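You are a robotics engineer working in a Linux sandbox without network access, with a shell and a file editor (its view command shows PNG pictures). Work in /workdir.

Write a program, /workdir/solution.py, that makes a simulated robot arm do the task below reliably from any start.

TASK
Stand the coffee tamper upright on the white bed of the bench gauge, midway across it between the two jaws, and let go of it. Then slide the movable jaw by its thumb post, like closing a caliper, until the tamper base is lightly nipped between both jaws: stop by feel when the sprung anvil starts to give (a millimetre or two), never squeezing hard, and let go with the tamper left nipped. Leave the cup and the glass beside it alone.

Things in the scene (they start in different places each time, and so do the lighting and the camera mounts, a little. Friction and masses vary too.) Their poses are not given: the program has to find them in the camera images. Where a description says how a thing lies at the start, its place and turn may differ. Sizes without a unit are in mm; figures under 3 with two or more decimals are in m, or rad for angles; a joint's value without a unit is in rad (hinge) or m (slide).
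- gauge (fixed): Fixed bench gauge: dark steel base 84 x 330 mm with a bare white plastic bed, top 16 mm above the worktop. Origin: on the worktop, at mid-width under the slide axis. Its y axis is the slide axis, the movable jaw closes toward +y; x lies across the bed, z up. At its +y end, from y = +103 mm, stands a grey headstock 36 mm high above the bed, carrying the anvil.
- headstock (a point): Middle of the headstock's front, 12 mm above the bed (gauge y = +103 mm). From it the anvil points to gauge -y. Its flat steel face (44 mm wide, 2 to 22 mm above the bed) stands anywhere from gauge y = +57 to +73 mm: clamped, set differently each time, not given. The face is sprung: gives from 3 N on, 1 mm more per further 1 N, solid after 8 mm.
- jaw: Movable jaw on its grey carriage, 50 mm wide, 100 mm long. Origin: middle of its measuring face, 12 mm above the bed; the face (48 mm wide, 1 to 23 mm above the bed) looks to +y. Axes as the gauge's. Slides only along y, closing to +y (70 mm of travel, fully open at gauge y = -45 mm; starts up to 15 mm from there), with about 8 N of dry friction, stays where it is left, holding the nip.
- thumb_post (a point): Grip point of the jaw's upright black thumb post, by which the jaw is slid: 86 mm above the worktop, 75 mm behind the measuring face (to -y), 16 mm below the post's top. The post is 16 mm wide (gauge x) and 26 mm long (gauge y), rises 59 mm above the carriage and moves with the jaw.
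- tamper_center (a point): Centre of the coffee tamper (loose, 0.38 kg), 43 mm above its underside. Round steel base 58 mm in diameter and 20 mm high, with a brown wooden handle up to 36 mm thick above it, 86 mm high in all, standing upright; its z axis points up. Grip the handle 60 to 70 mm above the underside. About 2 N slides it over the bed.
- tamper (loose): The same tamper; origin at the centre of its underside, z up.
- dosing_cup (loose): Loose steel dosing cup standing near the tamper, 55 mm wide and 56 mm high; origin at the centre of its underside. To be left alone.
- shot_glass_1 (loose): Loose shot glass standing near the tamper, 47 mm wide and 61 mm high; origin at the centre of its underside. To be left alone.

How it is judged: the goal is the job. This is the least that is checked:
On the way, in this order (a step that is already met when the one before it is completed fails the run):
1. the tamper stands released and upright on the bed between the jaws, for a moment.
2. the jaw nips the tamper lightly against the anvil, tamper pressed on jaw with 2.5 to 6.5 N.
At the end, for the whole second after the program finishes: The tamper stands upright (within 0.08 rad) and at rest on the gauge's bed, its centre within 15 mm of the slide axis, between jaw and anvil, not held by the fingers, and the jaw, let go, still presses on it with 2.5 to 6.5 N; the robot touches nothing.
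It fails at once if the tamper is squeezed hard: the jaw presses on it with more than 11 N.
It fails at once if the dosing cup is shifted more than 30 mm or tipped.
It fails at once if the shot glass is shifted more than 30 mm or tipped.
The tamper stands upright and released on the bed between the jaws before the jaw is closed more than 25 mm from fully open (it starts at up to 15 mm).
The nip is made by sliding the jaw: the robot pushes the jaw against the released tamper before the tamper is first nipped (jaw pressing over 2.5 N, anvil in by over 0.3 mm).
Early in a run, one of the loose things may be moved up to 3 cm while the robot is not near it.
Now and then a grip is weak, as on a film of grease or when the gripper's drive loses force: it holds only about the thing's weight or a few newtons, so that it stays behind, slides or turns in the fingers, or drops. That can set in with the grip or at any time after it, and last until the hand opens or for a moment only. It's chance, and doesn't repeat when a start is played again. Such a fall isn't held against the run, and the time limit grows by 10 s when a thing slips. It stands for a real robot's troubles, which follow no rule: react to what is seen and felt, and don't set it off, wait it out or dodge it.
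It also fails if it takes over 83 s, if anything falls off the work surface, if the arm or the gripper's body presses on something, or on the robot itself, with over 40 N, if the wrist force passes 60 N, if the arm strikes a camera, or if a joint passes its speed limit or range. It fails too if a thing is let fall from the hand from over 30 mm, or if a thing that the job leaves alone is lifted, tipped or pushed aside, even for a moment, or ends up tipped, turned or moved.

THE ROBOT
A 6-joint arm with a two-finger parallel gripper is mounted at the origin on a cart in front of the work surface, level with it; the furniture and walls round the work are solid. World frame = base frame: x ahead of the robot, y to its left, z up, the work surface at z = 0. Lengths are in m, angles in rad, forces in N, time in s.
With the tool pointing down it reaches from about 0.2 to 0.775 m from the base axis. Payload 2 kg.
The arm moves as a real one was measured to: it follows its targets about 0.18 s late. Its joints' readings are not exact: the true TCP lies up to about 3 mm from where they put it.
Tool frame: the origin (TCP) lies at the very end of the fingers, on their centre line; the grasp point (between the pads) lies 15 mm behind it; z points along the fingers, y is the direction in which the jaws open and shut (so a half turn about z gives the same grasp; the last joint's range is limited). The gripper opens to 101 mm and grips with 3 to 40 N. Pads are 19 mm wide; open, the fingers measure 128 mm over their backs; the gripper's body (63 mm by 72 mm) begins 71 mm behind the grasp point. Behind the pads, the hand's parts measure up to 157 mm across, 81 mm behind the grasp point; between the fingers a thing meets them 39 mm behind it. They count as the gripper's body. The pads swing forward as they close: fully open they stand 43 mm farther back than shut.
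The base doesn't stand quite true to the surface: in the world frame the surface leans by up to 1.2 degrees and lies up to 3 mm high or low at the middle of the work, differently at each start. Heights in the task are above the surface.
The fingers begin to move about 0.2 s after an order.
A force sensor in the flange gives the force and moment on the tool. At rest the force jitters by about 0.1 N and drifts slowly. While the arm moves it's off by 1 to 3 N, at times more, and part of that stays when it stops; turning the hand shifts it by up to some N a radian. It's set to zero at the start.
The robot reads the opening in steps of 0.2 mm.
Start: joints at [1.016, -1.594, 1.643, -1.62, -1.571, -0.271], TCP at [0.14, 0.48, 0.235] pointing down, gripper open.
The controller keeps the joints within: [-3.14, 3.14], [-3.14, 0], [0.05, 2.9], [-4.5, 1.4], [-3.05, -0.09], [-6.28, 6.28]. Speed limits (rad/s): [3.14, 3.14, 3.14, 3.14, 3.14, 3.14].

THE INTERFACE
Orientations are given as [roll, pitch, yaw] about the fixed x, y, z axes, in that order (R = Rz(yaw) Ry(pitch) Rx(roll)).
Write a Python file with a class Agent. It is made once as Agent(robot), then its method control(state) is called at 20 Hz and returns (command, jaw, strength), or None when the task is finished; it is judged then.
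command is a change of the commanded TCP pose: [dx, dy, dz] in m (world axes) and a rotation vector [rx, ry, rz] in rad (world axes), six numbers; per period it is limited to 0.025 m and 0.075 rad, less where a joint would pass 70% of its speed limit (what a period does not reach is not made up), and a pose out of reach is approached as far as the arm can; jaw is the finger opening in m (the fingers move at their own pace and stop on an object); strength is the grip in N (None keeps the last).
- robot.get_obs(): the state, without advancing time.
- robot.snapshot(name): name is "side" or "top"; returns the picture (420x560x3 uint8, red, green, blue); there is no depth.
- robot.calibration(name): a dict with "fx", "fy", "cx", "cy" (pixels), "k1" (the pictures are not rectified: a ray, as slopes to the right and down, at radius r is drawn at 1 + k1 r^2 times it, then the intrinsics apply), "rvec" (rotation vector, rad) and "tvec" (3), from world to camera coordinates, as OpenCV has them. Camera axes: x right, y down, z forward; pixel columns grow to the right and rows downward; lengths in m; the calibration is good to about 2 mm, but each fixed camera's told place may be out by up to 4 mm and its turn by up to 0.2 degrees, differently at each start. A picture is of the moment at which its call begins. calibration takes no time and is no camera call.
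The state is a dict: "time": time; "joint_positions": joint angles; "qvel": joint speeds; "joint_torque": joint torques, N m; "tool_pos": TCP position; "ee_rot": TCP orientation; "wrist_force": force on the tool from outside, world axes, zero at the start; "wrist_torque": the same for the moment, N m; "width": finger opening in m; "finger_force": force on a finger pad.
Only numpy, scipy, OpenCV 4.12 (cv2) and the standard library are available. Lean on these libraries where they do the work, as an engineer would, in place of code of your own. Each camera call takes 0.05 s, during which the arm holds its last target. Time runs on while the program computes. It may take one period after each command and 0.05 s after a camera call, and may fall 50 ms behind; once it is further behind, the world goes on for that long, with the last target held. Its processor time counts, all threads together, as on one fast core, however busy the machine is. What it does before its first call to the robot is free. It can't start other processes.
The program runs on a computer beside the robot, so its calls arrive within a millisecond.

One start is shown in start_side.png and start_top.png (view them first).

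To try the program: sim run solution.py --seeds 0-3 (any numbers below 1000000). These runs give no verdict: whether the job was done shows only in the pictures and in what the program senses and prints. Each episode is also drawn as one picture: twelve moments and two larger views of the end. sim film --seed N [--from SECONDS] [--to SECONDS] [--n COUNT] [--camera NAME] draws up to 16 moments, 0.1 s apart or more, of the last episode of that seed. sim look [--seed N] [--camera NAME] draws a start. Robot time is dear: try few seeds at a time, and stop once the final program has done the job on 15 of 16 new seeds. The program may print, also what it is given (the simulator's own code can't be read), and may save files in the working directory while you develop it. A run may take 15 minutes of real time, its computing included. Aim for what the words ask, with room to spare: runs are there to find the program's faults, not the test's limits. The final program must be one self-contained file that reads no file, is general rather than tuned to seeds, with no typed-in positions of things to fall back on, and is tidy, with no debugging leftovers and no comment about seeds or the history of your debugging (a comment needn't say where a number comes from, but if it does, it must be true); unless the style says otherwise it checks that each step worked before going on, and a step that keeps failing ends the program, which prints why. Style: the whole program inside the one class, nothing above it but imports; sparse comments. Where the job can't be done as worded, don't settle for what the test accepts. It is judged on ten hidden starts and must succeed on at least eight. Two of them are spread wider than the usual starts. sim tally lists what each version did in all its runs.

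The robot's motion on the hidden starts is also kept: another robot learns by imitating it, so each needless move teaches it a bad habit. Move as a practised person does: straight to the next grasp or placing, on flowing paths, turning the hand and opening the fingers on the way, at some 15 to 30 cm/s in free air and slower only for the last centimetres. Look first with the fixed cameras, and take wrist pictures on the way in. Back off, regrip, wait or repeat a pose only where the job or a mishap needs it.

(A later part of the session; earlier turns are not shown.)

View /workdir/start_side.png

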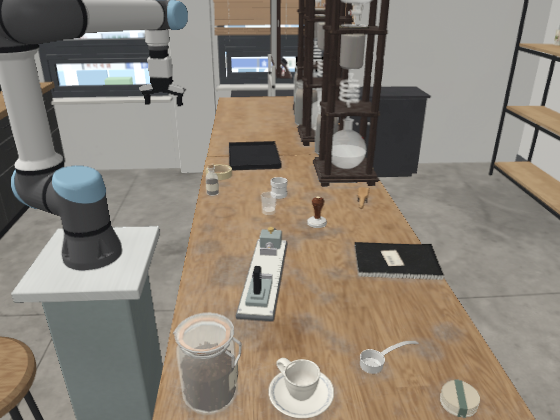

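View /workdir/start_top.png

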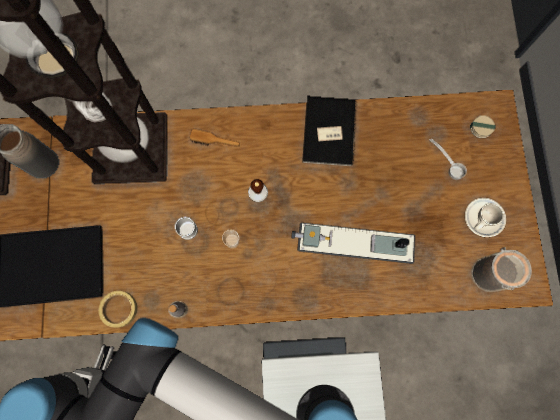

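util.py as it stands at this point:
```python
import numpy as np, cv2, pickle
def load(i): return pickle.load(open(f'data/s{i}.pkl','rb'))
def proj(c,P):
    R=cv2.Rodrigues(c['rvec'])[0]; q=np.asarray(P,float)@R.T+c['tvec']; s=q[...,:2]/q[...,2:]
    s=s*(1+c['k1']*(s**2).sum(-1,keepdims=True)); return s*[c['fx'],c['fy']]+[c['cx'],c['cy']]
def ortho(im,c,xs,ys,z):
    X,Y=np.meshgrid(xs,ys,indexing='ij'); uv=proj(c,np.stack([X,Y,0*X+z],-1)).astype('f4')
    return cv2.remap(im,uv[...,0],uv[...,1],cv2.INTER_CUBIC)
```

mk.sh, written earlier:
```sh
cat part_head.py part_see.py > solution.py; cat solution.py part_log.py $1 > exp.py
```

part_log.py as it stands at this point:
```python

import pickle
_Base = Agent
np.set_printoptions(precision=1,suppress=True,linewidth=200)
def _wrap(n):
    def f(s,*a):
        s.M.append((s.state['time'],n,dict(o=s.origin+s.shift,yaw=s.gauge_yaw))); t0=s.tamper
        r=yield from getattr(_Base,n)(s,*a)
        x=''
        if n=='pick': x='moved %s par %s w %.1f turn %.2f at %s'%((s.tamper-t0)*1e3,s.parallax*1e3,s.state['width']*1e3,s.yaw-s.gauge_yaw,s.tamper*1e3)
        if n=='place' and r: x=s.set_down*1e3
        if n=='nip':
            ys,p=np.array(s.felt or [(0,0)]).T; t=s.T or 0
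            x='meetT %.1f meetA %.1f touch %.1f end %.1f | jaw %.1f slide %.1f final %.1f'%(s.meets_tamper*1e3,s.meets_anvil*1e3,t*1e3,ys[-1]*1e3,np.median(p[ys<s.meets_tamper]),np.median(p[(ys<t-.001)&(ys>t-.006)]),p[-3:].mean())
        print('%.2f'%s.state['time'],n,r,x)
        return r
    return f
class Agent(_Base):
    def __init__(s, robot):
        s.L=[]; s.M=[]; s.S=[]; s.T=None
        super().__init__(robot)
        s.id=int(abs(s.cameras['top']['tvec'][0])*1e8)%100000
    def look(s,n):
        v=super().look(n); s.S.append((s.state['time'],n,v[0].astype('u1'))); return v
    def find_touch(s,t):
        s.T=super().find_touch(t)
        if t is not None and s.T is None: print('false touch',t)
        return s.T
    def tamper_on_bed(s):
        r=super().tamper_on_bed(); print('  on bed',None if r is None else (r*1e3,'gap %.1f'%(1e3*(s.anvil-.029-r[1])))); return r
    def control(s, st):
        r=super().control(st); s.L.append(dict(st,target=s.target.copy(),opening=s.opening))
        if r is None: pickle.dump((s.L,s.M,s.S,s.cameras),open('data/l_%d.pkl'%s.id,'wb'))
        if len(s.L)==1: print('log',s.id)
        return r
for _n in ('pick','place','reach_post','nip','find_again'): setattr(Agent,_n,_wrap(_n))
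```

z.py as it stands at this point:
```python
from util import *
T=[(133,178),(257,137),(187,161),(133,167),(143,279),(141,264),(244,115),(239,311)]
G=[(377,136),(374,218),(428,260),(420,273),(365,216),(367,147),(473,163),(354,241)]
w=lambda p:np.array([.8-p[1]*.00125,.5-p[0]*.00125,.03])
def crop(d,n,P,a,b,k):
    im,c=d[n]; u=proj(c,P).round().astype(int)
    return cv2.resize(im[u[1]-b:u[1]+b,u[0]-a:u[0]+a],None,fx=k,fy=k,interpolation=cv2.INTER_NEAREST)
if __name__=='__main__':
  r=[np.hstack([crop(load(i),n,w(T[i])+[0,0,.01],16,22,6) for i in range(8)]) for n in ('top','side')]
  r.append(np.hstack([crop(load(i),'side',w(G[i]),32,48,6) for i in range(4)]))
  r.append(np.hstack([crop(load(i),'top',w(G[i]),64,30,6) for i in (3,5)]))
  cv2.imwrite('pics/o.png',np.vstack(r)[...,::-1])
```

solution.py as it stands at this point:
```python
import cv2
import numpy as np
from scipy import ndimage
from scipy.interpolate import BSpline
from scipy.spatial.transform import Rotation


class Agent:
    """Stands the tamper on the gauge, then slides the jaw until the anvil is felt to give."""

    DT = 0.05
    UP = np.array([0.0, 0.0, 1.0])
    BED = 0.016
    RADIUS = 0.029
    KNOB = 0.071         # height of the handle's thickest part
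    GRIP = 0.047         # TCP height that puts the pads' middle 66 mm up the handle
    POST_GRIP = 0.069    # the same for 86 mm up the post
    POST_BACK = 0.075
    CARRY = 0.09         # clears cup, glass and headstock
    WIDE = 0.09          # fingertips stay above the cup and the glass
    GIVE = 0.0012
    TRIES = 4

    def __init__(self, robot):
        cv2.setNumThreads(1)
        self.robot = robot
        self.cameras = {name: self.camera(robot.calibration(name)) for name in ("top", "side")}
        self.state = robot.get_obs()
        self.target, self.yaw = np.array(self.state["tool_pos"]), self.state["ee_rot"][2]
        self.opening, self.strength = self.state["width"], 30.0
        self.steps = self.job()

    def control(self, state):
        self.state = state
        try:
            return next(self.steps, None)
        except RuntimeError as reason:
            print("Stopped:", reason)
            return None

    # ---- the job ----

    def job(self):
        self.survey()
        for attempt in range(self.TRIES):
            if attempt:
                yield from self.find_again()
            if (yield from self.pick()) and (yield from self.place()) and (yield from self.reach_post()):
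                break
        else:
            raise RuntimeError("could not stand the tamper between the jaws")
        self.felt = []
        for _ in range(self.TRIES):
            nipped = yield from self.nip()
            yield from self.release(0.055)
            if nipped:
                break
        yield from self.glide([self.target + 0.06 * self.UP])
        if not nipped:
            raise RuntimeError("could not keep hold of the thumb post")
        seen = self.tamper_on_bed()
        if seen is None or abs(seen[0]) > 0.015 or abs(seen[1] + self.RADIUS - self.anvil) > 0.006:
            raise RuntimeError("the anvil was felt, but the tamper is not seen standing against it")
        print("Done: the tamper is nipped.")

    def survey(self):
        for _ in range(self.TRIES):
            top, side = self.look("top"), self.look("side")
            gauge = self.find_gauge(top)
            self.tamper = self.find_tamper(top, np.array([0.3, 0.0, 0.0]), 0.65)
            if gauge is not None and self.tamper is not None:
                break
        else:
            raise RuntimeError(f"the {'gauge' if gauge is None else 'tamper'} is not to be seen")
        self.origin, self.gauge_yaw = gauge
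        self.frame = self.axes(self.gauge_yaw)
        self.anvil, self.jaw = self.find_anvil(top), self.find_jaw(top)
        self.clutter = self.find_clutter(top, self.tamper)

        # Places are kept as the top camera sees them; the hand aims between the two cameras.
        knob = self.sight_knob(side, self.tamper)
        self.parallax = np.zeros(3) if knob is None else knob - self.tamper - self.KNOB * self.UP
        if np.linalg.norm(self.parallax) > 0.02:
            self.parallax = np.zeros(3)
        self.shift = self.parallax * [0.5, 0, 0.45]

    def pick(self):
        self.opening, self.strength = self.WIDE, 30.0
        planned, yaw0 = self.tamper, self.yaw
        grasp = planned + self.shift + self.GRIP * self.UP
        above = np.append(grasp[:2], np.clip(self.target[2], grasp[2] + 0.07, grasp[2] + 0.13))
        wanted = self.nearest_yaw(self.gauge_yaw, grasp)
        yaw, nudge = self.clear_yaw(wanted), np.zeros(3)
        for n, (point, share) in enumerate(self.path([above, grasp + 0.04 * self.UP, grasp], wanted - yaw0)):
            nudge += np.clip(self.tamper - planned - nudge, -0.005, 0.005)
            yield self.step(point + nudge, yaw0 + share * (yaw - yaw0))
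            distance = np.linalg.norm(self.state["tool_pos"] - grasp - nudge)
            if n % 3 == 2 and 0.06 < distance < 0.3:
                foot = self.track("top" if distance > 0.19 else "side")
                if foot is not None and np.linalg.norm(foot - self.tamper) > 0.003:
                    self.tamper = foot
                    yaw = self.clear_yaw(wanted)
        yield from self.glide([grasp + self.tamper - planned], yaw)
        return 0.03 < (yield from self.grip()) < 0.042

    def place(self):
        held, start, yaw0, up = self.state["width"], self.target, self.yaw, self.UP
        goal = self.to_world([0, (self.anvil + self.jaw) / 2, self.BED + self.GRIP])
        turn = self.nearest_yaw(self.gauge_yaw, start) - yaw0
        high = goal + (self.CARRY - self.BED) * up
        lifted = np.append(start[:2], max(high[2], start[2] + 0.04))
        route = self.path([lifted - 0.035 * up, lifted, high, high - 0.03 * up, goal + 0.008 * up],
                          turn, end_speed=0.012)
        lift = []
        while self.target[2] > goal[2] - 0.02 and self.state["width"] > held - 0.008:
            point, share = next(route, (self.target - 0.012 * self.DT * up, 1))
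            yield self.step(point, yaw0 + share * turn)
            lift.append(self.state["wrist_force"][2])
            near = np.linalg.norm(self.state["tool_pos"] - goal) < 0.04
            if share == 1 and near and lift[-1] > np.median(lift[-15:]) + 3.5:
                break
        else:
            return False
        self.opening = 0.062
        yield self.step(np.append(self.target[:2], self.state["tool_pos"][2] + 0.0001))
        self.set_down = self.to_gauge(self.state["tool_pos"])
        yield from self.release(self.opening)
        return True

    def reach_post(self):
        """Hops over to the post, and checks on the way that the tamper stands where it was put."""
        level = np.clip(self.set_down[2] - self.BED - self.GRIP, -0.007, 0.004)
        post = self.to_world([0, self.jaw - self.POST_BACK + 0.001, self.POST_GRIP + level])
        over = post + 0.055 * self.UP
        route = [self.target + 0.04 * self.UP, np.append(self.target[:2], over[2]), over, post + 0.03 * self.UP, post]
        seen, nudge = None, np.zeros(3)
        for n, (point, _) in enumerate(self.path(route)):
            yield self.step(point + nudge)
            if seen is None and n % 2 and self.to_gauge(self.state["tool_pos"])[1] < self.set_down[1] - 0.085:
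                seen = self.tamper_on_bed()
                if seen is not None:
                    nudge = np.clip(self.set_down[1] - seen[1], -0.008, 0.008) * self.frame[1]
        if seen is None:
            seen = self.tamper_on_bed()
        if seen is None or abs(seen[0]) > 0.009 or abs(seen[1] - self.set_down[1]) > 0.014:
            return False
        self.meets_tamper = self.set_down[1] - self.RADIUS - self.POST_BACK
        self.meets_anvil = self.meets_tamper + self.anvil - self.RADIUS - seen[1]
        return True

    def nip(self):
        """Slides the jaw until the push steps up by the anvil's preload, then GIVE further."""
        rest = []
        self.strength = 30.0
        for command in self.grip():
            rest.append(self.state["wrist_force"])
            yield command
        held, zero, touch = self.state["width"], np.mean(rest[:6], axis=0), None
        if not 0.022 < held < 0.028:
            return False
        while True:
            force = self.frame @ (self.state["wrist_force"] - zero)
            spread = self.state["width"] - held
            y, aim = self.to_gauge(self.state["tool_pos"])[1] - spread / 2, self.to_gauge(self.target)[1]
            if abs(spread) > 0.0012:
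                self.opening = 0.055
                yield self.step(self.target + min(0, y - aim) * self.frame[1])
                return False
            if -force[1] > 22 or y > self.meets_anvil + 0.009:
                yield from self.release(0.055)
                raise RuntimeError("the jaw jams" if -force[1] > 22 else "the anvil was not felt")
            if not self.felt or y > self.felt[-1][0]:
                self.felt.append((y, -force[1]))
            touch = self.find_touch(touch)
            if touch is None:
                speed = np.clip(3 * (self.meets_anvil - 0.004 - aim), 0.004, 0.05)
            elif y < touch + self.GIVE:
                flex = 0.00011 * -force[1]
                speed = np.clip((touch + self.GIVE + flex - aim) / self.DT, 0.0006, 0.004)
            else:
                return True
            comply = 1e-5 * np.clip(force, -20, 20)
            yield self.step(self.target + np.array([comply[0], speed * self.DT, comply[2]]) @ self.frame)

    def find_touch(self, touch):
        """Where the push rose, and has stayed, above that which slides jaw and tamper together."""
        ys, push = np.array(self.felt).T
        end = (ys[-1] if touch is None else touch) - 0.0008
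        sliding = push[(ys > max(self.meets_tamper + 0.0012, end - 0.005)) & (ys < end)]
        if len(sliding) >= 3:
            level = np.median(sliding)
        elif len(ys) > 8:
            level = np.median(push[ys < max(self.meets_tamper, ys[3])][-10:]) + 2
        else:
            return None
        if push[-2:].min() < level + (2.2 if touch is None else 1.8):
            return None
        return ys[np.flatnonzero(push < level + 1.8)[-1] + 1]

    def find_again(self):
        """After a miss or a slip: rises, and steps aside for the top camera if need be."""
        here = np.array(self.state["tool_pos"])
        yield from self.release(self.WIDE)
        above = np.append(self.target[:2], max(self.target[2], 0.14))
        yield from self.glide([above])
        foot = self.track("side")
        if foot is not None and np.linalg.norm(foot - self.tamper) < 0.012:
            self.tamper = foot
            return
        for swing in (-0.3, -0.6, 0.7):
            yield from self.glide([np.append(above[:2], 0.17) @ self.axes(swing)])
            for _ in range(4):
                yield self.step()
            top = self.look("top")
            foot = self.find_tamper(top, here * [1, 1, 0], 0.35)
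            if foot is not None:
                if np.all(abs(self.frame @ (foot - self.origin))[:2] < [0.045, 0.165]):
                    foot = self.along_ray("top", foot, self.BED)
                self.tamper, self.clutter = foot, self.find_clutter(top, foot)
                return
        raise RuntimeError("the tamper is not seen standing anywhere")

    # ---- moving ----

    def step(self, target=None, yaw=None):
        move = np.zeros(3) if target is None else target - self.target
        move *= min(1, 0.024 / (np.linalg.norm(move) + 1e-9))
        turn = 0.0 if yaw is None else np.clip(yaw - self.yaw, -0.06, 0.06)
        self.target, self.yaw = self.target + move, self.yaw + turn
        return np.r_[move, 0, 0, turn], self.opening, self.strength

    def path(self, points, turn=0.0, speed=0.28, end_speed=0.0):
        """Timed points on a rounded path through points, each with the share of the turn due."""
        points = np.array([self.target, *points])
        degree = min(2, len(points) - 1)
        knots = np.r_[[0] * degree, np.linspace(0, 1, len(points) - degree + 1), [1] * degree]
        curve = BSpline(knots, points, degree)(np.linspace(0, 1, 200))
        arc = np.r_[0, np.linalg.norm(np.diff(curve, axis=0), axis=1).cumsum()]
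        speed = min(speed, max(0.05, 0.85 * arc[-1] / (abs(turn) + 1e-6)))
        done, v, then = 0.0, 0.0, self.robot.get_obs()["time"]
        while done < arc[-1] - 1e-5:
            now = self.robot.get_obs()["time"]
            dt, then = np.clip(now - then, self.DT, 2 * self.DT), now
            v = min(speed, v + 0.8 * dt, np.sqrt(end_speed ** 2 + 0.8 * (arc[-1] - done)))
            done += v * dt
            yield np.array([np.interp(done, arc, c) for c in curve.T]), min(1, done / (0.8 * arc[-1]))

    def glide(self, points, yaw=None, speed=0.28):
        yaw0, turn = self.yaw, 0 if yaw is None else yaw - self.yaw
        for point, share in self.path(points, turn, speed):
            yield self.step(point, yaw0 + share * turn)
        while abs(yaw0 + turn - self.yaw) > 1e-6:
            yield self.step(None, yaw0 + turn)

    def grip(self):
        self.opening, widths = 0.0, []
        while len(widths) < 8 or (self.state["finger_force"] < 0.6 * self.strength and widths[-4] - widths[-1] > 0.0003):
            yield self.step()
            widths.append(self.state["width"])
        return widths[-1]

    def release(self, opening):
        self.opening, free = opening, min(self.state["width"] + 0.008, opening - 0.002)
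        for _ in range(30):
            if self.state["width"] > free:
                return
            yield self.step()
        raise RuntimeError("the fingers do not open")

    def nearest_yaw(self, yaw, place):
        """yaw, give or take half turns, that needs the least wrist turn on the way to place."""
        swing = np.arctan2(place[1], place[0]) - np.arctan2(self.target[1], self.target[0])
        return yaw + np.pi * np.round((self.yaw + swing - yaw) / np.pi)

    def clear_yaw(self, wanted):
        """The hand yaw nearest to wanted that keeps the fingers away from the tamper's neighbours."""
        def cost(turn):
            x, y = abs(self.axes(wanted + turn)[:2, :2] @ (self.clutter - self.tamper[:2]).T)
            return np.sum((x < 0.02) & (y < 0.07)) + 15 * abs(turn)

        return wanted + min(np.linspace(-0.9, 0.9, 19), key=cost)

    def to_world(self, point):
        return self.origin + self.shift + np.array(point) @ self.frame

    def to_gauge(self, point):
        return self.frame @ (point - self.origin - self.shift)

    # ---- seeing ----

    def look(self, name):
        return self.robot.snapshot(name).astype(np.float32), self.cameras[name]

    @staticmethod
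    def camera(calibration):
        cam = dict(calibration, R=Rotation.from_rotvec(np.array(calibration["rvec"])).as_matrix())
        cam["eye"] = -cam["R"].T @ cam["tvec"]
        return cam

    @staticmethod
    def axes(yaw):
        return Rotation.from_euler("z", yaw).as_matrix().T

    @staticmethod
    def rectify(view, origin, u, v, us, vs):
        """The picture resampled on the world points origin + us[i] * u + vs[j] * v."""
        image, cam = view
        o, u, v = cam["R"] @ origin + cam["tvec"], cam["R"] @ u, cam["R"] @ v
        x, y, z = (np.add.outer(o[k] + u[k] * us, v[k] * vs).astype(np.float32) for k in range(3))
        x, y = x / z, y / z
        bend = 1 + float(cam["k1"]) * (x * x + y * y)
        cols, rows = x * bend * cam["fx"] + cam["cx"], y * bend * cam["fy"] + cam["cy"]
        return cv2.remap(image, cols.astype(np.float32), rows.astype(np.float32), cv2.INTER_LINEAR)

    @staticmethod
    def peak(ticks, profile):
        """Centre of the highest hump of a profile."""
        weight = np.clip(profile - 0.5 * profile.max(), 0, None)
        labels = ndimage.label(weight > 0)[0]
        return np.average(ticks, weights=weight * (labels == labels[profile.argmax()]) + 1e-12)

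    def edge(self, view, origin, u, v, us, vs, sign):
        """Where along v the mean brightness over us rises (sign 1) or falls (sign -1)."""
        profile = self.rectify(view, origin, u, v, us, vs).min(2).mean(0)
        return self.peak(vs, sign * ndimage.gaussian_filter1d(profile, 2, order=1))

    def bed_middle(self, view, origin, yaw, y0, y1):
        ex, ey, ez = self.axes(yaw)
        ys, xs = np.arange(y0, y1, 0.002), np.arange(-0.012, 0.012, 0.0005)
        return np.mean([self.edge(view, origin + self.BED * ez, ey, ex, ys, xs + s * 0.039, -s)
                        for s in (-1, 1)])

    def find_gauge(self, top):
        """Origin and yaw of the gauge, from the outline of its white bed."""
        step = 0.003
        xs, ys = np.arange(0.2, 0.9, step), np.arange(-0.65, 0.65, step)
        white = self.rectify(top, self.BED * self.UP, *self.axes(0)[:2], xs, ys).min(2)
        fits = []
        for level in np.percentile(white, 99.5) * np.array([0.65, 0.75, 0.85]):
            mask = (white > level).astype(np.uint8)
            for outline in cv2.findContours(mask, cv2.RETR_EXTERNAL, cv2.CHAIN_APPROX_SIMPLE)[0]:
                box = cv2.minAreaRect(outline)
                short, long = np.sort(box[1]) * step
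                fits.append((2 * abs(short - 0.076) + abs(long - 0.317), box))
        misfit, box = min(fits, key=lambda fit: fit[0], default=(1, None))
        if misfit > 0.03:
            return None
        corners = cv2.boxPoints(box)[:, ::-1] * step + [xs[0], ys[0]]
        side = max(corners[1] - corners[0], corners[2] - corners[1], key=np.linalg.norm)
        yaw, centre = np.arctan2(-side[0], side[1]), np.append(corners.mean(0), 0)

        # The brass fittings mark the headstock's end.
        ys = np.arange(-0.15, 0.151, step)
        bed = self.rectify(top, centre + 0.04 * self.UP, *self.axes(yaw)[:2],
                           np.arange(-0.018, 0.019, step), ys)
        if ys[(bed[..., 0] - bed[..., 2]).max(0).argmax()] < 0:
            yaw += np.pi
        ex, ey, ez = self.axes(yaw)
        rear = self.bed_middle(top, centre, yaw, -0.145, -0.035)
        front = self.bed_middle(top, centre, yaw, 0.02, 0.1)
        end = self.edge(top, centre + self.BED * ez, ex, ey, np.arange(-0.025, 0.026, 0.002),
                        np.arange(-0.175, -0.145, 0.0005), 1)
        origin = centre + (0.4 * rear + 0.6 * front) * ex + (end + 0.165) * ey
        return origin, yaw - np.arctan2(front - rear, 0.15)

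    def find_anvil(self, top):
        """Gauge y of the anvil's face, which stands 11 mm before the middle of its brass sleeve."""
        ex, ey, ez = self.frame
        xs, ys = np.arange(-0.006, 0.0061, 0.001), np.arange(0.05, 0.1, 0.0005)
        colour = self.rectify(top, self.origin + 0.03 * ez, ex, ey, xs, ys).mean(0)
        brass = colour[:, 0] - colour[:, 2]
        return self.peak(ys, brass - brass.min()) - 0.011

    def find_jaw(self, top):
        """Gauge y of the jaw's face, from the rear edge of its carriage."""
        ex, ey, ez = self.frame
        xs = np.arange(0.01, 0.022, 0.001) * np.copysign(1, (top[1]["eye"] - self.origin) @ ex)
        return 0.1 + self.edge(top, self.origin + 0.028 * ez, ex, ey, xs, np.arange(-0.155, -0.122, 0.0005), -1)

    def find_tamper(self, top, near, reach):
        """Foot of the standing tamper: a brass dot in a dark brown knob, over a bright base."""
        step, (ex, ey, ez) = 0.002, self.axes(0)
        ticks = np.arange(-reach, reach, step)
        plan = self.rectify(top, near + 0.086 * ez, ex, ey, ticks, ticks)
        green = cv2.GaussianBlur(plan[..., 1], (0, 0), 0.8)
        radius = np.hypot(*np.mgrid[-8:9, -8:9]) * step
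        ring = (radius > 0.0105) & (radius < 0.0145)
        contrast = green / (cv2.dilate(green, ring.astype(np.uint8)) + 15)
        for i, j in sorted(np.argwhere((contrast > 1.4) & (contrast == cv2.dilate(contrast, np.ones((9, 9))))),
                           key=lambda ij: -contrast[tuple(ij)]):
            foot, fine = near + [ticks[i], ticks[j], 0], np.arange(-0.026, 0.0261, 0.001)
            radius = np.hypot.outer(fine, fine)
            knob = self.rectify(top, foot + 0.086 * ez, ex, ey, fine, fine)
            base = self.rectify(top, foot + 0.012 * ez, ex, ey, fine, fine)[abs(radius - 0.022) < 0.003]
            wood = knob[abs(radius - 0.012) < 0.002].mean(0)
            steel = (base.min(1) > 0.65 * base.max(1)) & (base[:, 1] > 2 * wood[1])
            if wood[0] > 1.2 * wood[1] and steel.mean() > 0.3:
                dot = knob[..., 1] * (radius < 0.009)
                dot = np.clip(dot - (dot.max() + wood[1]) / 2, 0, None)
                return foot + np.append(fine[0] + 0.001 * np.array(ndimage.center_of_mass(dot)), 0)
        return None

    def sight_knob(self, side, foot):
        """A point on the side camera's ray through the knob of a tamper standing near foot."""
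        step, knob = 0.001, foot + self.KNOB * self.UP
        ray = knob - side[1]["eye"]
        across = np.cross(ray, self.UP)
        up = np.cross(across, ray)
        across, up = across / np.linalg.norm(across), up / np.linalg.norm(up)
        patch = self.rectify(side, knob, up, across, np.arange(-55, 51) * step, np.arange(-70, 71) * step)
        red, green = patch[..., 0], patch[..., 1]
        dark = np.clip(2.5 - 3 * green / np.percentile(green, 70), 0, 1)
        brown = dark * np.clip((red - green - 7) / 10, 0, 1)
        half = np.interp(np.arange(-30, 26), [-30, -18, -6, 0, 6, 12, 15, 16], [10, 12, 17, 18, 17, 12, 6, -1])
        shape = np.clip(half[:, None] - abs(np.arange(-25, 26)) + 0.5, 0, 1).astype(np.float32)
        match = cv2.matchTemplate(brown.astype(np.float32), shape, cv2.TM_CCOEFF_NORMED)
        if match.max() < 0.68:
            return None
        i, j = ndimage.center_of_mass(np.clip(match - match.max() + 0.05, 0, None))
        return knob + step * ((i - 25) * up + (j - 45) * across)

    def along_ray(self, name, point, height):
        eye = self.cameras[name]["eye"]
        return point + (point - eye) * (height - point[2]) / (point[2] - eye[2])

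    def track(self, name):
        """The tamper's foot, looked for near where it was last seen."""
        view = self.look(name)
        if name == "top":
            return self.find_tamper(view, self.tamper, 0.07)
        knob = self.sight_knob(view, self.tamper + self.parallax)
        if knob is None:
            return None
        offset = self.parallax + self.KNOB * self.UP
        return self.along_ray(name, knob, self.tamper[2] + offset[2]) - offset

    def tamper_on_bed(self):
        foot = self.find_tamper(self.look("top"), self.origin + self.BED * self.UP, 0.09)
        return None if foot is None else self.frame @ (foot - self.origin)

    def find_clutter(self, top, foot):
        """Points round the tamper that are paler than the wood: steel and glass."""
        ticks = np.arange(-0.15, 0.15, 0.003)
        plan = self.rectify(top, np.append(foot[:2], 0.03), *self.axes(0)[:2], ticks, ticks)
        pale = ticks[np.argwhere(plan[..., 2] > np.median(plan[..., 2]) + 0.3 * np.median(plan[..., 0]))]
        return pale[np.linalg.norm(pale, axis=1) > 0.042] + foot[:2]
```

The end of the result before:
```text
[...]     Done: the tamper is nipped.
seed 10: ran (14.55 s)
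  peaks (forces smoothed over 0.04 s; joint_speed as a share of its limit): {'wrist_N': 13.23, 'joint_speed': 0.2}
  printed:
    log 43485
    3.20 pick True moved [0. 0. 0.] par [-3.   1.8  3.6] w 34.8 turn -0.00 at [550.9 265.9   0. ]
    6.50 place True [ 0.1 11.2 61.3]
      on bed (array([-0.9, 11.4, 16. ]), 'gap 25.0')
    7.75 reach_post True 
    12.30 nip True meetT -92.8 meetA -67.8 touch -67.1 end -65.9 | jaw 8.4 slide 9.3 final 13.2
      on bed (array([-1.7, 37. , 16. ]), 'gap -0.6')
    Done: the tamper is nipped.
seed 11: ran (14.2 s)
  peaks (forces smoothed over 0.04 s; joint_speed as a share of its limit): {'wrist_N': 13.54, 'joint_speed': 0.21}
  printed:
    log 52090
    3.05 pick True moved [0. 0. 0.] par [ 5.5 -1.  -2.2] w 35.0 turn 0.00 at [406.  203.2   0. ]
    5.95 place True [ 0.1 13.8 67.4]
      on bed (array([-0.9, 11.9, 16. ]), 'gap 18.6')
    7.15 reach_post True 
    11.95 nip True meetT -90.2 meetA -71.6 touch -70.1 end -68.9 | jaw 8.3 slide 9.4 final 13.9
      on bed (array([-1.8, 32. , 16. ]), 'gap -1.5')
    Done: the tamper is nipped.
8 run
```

```bash
cd /workdir; cat > part_fault.py <<'E'

_L = Agent
class Agent(_L):
    on=False; used=False
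    def control(s, st):
        r=super().control(st)
        if r is None or not s.M: return r
        ph,cond=PLAN.get(s.id,(None,None))
        if not s.used and s.M[-1][1]==ph and cond(s,st['time']-s.M[-1][0],s.to_gauge(st['tool_pos'])):
            s.on=s.used=True; print('FAULT at',round(st['time'],2))
        if s.on and r[1]>0.02: s.on=False
        return (r[0],r[1],3.0) if s.on else r
E
cat > plan.py <<'E'
PLAN={57507:('pick',lambda s,t,p:s.opening==0),66682:('place',lambda s,t,p:p[1]<.03),33110:('place',lambda s,t,p:p[1]<.2),74084:('place',lambda s,t,p:p[1]<.12),77907:('nip',lambda s,t,p:t>.9),58822:('nip',lambda s,t,p:s.T is not None)}
E
sh mk.sh "part_fault.py plan.py"; sim run exp.py --seeds 0-5
```

```text
seed 0: ran (14.2 s)
  peaks (forces smoothed over 0.04 s; joint_speed as a share of its limit): {'wrist_N': 12.99, 'joint_speed': 0.23}
  printed:
    log 57507
    FAULT at 2.55
    3.35 pick True moved [0. 0. 0.] par [-5.4  1.7  2.7] w 35.9 turn 0.00 at [579.9 333.    0. ]
    6.65 place True [ 0.4 19.4 59.9]
      on bed (array([-0.8, 18.7, 16. ]), 'gap 23.5')
    7.85 reach_post True 
    11.95 nip True meetT -84.6 meetA -61.0 touch -62.4 end -61.2 | jaw 9.0 slide 10.0 final 13.6
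      on bed (array([ 1.8, 41.8, 16. ]), 'gap 0.4')
    Done: the tamper is nipped.
seed 1: ran (14.05 s)
  peaks (forces smoothed over 0.04 s; joint_speed as a share of its limit): {'wrist_N': 14.85, 'joint_speed': 0.22}
  printed:
    log 66682
    3.60 pick True moved [ 23. -11.   0.] par [ 6.4 -4.1 -6.4] w 35.0 turn 0.00 at [655.4 169.1   0. ]
    FAULT at 4.7
    6.05 place True [ 0.4 10.6 65.8]
      on bed (array([ 0.8, 14.1, 16. ]), 'gap 18.2')
    7.25 reach_post True 
    11.80 nip True meetT -93.4 meetA -75.2 touch -75.0 end -73.8 | jaw 8.0 slide 9.3 final 13.9
      on bed (array([-1.8, 32.7, 16. ]), 'gap -0.4')
    Done: the tamper is nipped.
seed 2: ran (14.0 s)
  peaks (forces smoothed over 0.04 s; joint_speed as a share of its limit): {'wrist_N': 18.98, 'joint_speed': 0.21}
  printed:
    log 33110
    3.35 pick True moved [14.5 10.2  0. ] par [-4.8  1.9  2.9] w 35.0 turn -0.00 at [616.6 275.6   0. ]
    FAULT at 4.45
    6.95 place True [ 0.4 15.6 58.1]
      on bed (array([-1. , 15.4, 16. ]), 'gap 21.9')
    8.15 reach_post True 
    11.75 nip True meetT -88.4 meetA -66.5 touch -67.6 end -66.4 | jaw 8.6 slide 9.6 final 13.6
      on bed (array([ 0.6, 36.7, 16. ]), 'gap 0.7')
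    Done: the tamper is nipped.
seed 3: ran (15.1 s)
  peaks (forces smoothed over 0.04 s; joint_speed as a share of its limit): {'wrist_N': 19.98, 'joint_speed': 0.2}
  printed:
    log 74084
    3.25 pick True moved [20.7 -7.9  0. ] par [ 2.7 -2.  -3.9] w 35.0 turn 0.00 at [612.1 326.4   0. ]
    FAULT at 4.75
    7.05 place True [ 0.5  9.6 57.5]
      on bed (array([-0.2,  5.8, 16. ]), 'gap 23.6')
    8.25 reach_post True 
    12.85 nip True meetT -94.4 meetA -70.8 touch -69.6 end -68.4 | jaw 7.9 slide 8.9 final 13.0
      on bed (array([ 1.6, 30.8, 16. ]), 'gap -1.4')
    Done: the tamper is nipped.
seed 4: ran (14.75 s)
  peaks (forces smoothed over 0.04 s; joint_speed as a share of its limit): {'wrist_N': 14.01, 'joint_speed': 0.27}
  printed:
    numpy/_core/fromnumeric.py:3860: RuntimeWarning: Mean of empty slice.
      return _methods._mean(a, axis=axis, dtype=dtype,
    numpy/_core/_methods.py:144: RuntimeWarning: invalid value encountered in scalar divide
      ret = ret.dtype.type(ret / rcount)
    log 77907
    2.95 pick True moved [0. 0. 0.] par [ 0.5 -0.9 -1.9] w 35.0 turn 0.00 at [453.1 322.    0. ]
    5.90 place True [ 0.1 13.  63.1]
      on bed (array([-1.1, 14.3, 16. ]), 'gap 23.3')
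    7.15 reach_post True 
    FAULT at 8.05
    8.15 nip False meetT -91.0 meetA -67.6 touch 0.0 end -107.5 | jaw 7.3 slide nan final 7.6
    12.50 nip True meetT -91.0 meetA -67.6 touch -67.2 end -66.0 | jaw 7.7 slide 9.7 final 13.2
      on bed (array([-1.9, 38.7, 16. ]), 'gap -1.1')
    Done: the tamper is nipped.
seed 5: ran (15.8 s)
  peaks (forces smoothed over 0.04 s; joint_speed as a share of its limit): {'wrist_N': 14.05, 'joint_speed': 0.22}
  printed:
    log 58822
    2.85 pick True moved [0. 0. 0.] par [-2.8  1.3  3. ] w 35.0 turn -0.00 at [471.9 324.7   0. ]
    6.30 place True [ 0.1  8.2 58.9]
      on bed (array([-2.5,  7.3, 16. ]), 'gap 20.5')
    7.50 reach_post True 
    FAULT at 11.15
    11.25 nip False meetT -95.8 meetA -75.2 touch -74.9 end -74.7 | jaw 7.9 slide 8.9 final 11.4
    false touch -0.07485322120459968
    13.55 nip True meetT -95.8 meetA -75.2 touch -74.3 end -73.0 | jaw 7.9 slide 8.9 final 14.2
      on bed (array([-3.9, 28.2, 16. ]), 'gap -0.4')
    Done: the tamper is nipped.
seed 0 drawn, picture: /workdir/pics/film_28_0.png
seed 1 drawn, picture: /workdir/pics/film_28_1.png
seed 2 drawn, picture: /workdir/pics/film_28_2.png
seed 3 drawn, picture: /workdir/pics/film_28_3.png
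seed 4 drawn, picture: /workdir/pics/film_28_4.png
seed 5 drawn, picture: /workdir/pics/film_28_5.png
6 run
```

```bash
cd /workdir; cat > ed.py <<'E'
class Ed:
    def __init__(s,f): s.f=f; s.s=open(f).read()
    def __call__(s,a,b):
        assert a in s.s,a
        s.s=s.s.replace(a,b); open(s.f,'w').write(s.s)
    def block(s,a,b,new):
        i=s.s.index(a); j=s.s.index(b,i+1) if b else len(s.s); s(s.s[i:j],new)
E
python3 - <<'E'
from ed import Ed
r=Ed('part_head.py')
r("self.felt = []","self.felt, self.touch = [], None")
r("self.WIDE, 30.0","self.WIDE, 18.0")
r.block("    def nip(","    def find_again",'''    def nip(self):
        """Slides the jaw until the push steps up by the anvil's preload, then GIVE further."""
        rest = []
        self.strength = 30.0
        for command in self.grip():
            rest.append(self.state["wrist_force"])
            yield command
        held, zero = self.state["width"], np.mean(rest[:6], axis=0)
        if not 0.022 < held < 0.028:
            return False
        while True:
            across, back, lift = self.frame @ (self.state["wrist_force"] - zero)
            held = min(held, self.state["width"])
            push, spread = -back, self.state["width"] - held
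            y, aim = self.to_gauge(self.state["tool_pos"])[1] - spread / 2, self.to_gauge(self.target)[1]
            if spread > 0.0012 or held < 0.022:
                self.opening = self.AJAR
                yield self.step(self.target + (y - 0.0012 - aim) * self.frame[1])
                return False
            if push > 19 or y > self.meets_anvil + 0.007:
                yield from self.release(self.AJAR)
                raise RuntimeError("the jaw jams" if push > 19 else "the anvil was not felt")
            if spread < 0.0005 and (not self.felt or y > self.felt[-1][0]):
                self.felt.append((y, push))
                self.touch = self.find_touch()
            if self.touch is None:
                speed = np.clip(3 * (self.meets_anvil - 0.0025 - aim), 0.004, 0.05)
            elif y < self.touch + self.GIVE:
                speed = np.clip((self.touch + self.GIVE + self.FLEX * push - aim) / self.DT, 0.0008, 0.004)
            else:
                return True
            ease = 1e-5 * np.clip([across, 0, lift], -20, 20)
            yield self.step(self.target + (ease + [0, speed * self.DT, 0]) @ self.frame)

    def find_touch(self):
        """Where the push rose, and has stayed, above that which slides jaw and tamper together."""
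        ys, push = np.array(self.felt).T
        end = (ys[-1] if self.touch is None else self.touch) - 0.0008
        sliding = push[(ys > end - 0.005) & (ys < end)]
        if ys[-1] < self.meets_anvil - 0.006 or len(sliding) < 3:
            return None
        high = push - np.median(sliding) > 2.0
        if self.touch is not None:
            return self.touch if high[-4:].any() else None
        return ys[np.flatnonzero(~high)[-1] + 1] if high[-2:].all() else None

''')
r("self.release(0.055)","self.release(self.AJAR)")
r("self.opening = 0.062","self.opening = self.AJAR"); r("self.release(self.opening)","self.release(self.AJAR)")
r("    GIVE = 0.0012\n","    AJAR = 0.062\n    GIVE = 0.0012        # how far the anvil is pushed in\n    FLEX = 0.00011       # the arm's give, m/N\n")
r("""        self.meets_tamper = self.set_down[1] - self.RADIUS - self.POST_BACK
        self.meets_anvil = self.meets_tamper + self.anvil - self.RADIUS - seen[1]
""","""        self.meets_anvil = self.anvil - 2 * self.RADIUS - self.POST_BACK + self.set_down[1] - seen[1]
""")
r=Ed('part_log.py')
r("t=s.T or 0","t=s.T or 0; s.meets_tamper=s.set_down[1]-.104")
r("def find_touch(s,t):\n        s.T=super().find_touch(t)","def find_touch(s):\n        t=s.touch; s.T=super().find_touch()")
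r=Ed('part_fault.py')
r("        return (r[0],r[1],3.0)","""        if s.on and ph!='nip':
            s.k=getattr(s,'k',0)+1
            return (r[0],.04,r[2]) if s.k<4 else r
        return (r[0],r[1],3.0)""")
E
cat > plan.py <<'E'
PLAN={57507:('place',lambda s,t,p:True),66682:('place',lambda s,t,p:p[1]<.05),33110:('place',lambda s,t,p:p[1]<.28),74084:('place',lambda s,t,p:p[1]<.19),77907:('place',lambda s,t,p:p[1]<.14),58822:('nip',lambda s,t,p:s.T is not None),85753:('place',lambda s,t,p:p[1]<.22),33206:('place',lambda s,t,p:p[1]<.085)}
E
sh mk.sh "part_fault.py plan.py"; sim run exp.py --seeds 0-7
cat > last.py <<'E'
from util import *
import sys
o=[]
for id in sys.argv[1:]:
    L,M,S,C=pickle.load(open(f'data/l_{id}.pkl','rb'))
    t0=[t for t,n,_ in M if n=='find_again'][0]; t1=([t for t,n,_ in M if t>t0]+[99])[0]
    p=[r['tool_pos'] for r in L if r['time']>=t0][0]*[1,1,0]; col=[]
    for n,a,b in (('top',50,40),('side',50,40)):
        ims=[im for t,m,im in S if t<=t1 and m==n]; u=proj(C[n],p+[0,.03,.03]).astype(int)
        col.append(cv2.resize(ims[-1][u[1]-b:u[1]+b,u[0]-a:u[0]+a],None,fx=4,fy=4,interpolation=cv2.INTER_CUBIC))
    o.append(np.vstack(col))
o+=[0*o[0]]*(-len(o)%4)
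cv2.imwrite('pics/o.png',np.vstack([np.hstack(o[k:k+4]) for k in range(0,len(o),4)])[...,::-1])
E
python3 last.py 57507 66682 33110 74084 77907 85753 33206
```

View /workdir/pics/o.png

```text
seed 0: ran (12.45 s)
  peaks (forces smoothed over 0.04 s; joint_speed as a share of its limit): {'wrist_N': 38.3, 'joint_speed': 0.23}
  printed:
    log 57507
    3.20 pick True moved [0. 0. 0.] par [-5.4  1.7  2.7] w 35.3 turn 0.00 at [579.9 333.    0. ]
    FAULT at 3.2
    5.40 place True [ 1.3 19.8 82.3]
      on bed (array([-4.3, 18.5, 16. ]), 'gap 23.6')
    6.60 reach_post True 
    10.20 nip True meetT -84.2 meetA -60.5 touch -62.4 end -61.2 | jaw 8.3 slide 9.5 final 14.1
      on bed (array([-2.2, 41.2, 16. ]), 'gap 1.0')
    Done: the tamper is nipped.
seed 1: ran (12.85 s)
  peaks (forces smoothed over 0.04 s; joint_speed as a share of its limit): {'wrist_N': 4.62, 'joint_speed': 0.22}
  printed:
    log 66682
    3.60 pick True moved [ 23. -11.   0.] par [ 6.4 -4.1 -6.4] w 35.3 turn 0.00 at [655.4 169.1   0. ]
    FAULT at 4.5
    5.00 place False 
    Stopped: the tamper is not seen standing anywhere
seed 2: ran (11.9 s)
  peaks (forces smoothed over 0.04 s; joint_speed as a share of its limit): {'wrist_N': 4.53, 'joint_speed': 0.22}
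  printed:
    log 33110
    3.35 pick True moved [14.5 10.2  0. ] par [-4.8  1.9  2.9] w 35.3 turn -0.00 at [616.6 275.6   0. ]
    FAULT at 4.15
    4.65 place False 
    Stopped: the tamper is not seen standing anywhere
seed 3: ran (12.05 s)
  peaks (forces smoothed over 0.04 s; joint_speed as a share of its limit): {'wrist_N': 4.64, 'joint_speed': 0.25}
  printed:
    log 74084
    3.25 pick True moved [20.7 -7.9  0. ] par [ 2.7 -2.  -3.9] w 35.1 turn 0.00 at [612.1 326.4   0. ]
    FAULT at 4.45
    4.95 place False 
    Stopped: the tamper is not seen standing anywhere
seed 4: ran (12.3 s)
  peaks (forces smoothed over 0.04 s; joint_speed as a share of its limit): {'wrist_N': 5.01, 'joint_speed': 0.27}
  printed:
    log 77907
    2.95 pick True moved [0. 0. 0.] par [ 0.5 -0.9 -1.9] w 35.3 turn 0.00 at [453.1 322.    0. ]
    FAULT at 4.0
    4.50 place False 
    Stopped: the tamper is not seen standing anywhere
seed 5: ran (15.6 s)
  peaks (forces smoothed over 0.04 s; joint_speed as a share of its limit): {'wrist_N': 13.76, 'joint_speed': 0.22}
  printed:
    log 58822
    2.85 pick True moved [0. 0. 0.] par [-2.8  1.3  3. ] w 35.1 turn -0.00 at [471.9 324.7   0. ]
    6.30 place True [ 0.1  8.2 58.8]
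      on bed (array([-2.5,  7.3, 16. ]), 'gap 20.5')
    7.50 reach_post True 
    FAULT at 10.8
    10.90 nip False meetT -95.8 meetA -75.3 touch -74.9 end -74.8 | jaw 8.0 slide 8.9 final 11.4
    13.35 nip True meetT -95.8 meetA -75.3 touch -74.9 end -73.6 | jaw 8.0 slide 8.9 final 13.4
      on bed (array([-4. , 28.1, 16. ]), 'gap -0.3')
    Done: the tamper is nipped.
seed 6: ran (18.6 s)
  peaks (forces smoothed over 0.04 s; joint_speed as a share of its limit): {'wrist_N': 7.21, 'joint_speed': 0.41}
  printed:
    log 85753
    3.65 pick True moved [0. 0. 0.] par [4.2 0.5 2.6] w 35.0 turn 0.00 at [661.4 195.7   0. ]
    FAULT at 4.5
    5.00 place False 
    7.00 find_again None 
    10.05 pick False moved [ 1.4 73.   0. ] par [4.2 0.5 2.6] w -0.0 turn 0.10 at [639.3 114.   16. ]
    Stopped: the tamper is not seen standing anywhere
seed 7: ran (11.95 s)
  peaks (forces smoothed over 0.04 s; joint_speed as a share of its limit): {'wrist_N': 5.66, 'joint_speed': 0.38}
  printed:
    log 33206
    2.95 pick True moved [0. 0. 0.] par [-1.4  1.1  2.5] w 35.3 turn -0.60 at [412.1 200.6   0. ]
    FAULT at 3.75
    4.25 place False 
    Stopped: the tamper is not seen standing anywhere
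seed 0 drawn, picture: /workdir/pics/film_36_0.png
seed 1 drawn, picture: /workdir/pics/film_36_1.png
seed 2 drawn, picture: /workdir/pics/film_36_2.png
seed 3 drawn, picture: /workdir/pics/film_36_3.png
seed 4 drawn, picture: /workdir/pics/film_36_4.png
seed 5 drawn, picture: /workdir/pics/film_36_5.png
seed 6 drawn, picture: /workdir/pics/film_36_6.png
seed 7 drawn, picture: /workdir/pics/film_36_7.png
8 run
Traceback (most recent call last):
  File "/workdir/last.py", line 6, in <module>
    t0=[t for t,n,_ in M if n=='find_again'][0]; t1=([t for t,n,_ in M if t>t0]+[99])[0]
       ~~~~~~~~~~~~~~~~~~~~~~~~~~~~~~~~~~~~~^^^
IndexError: list index out of range
```

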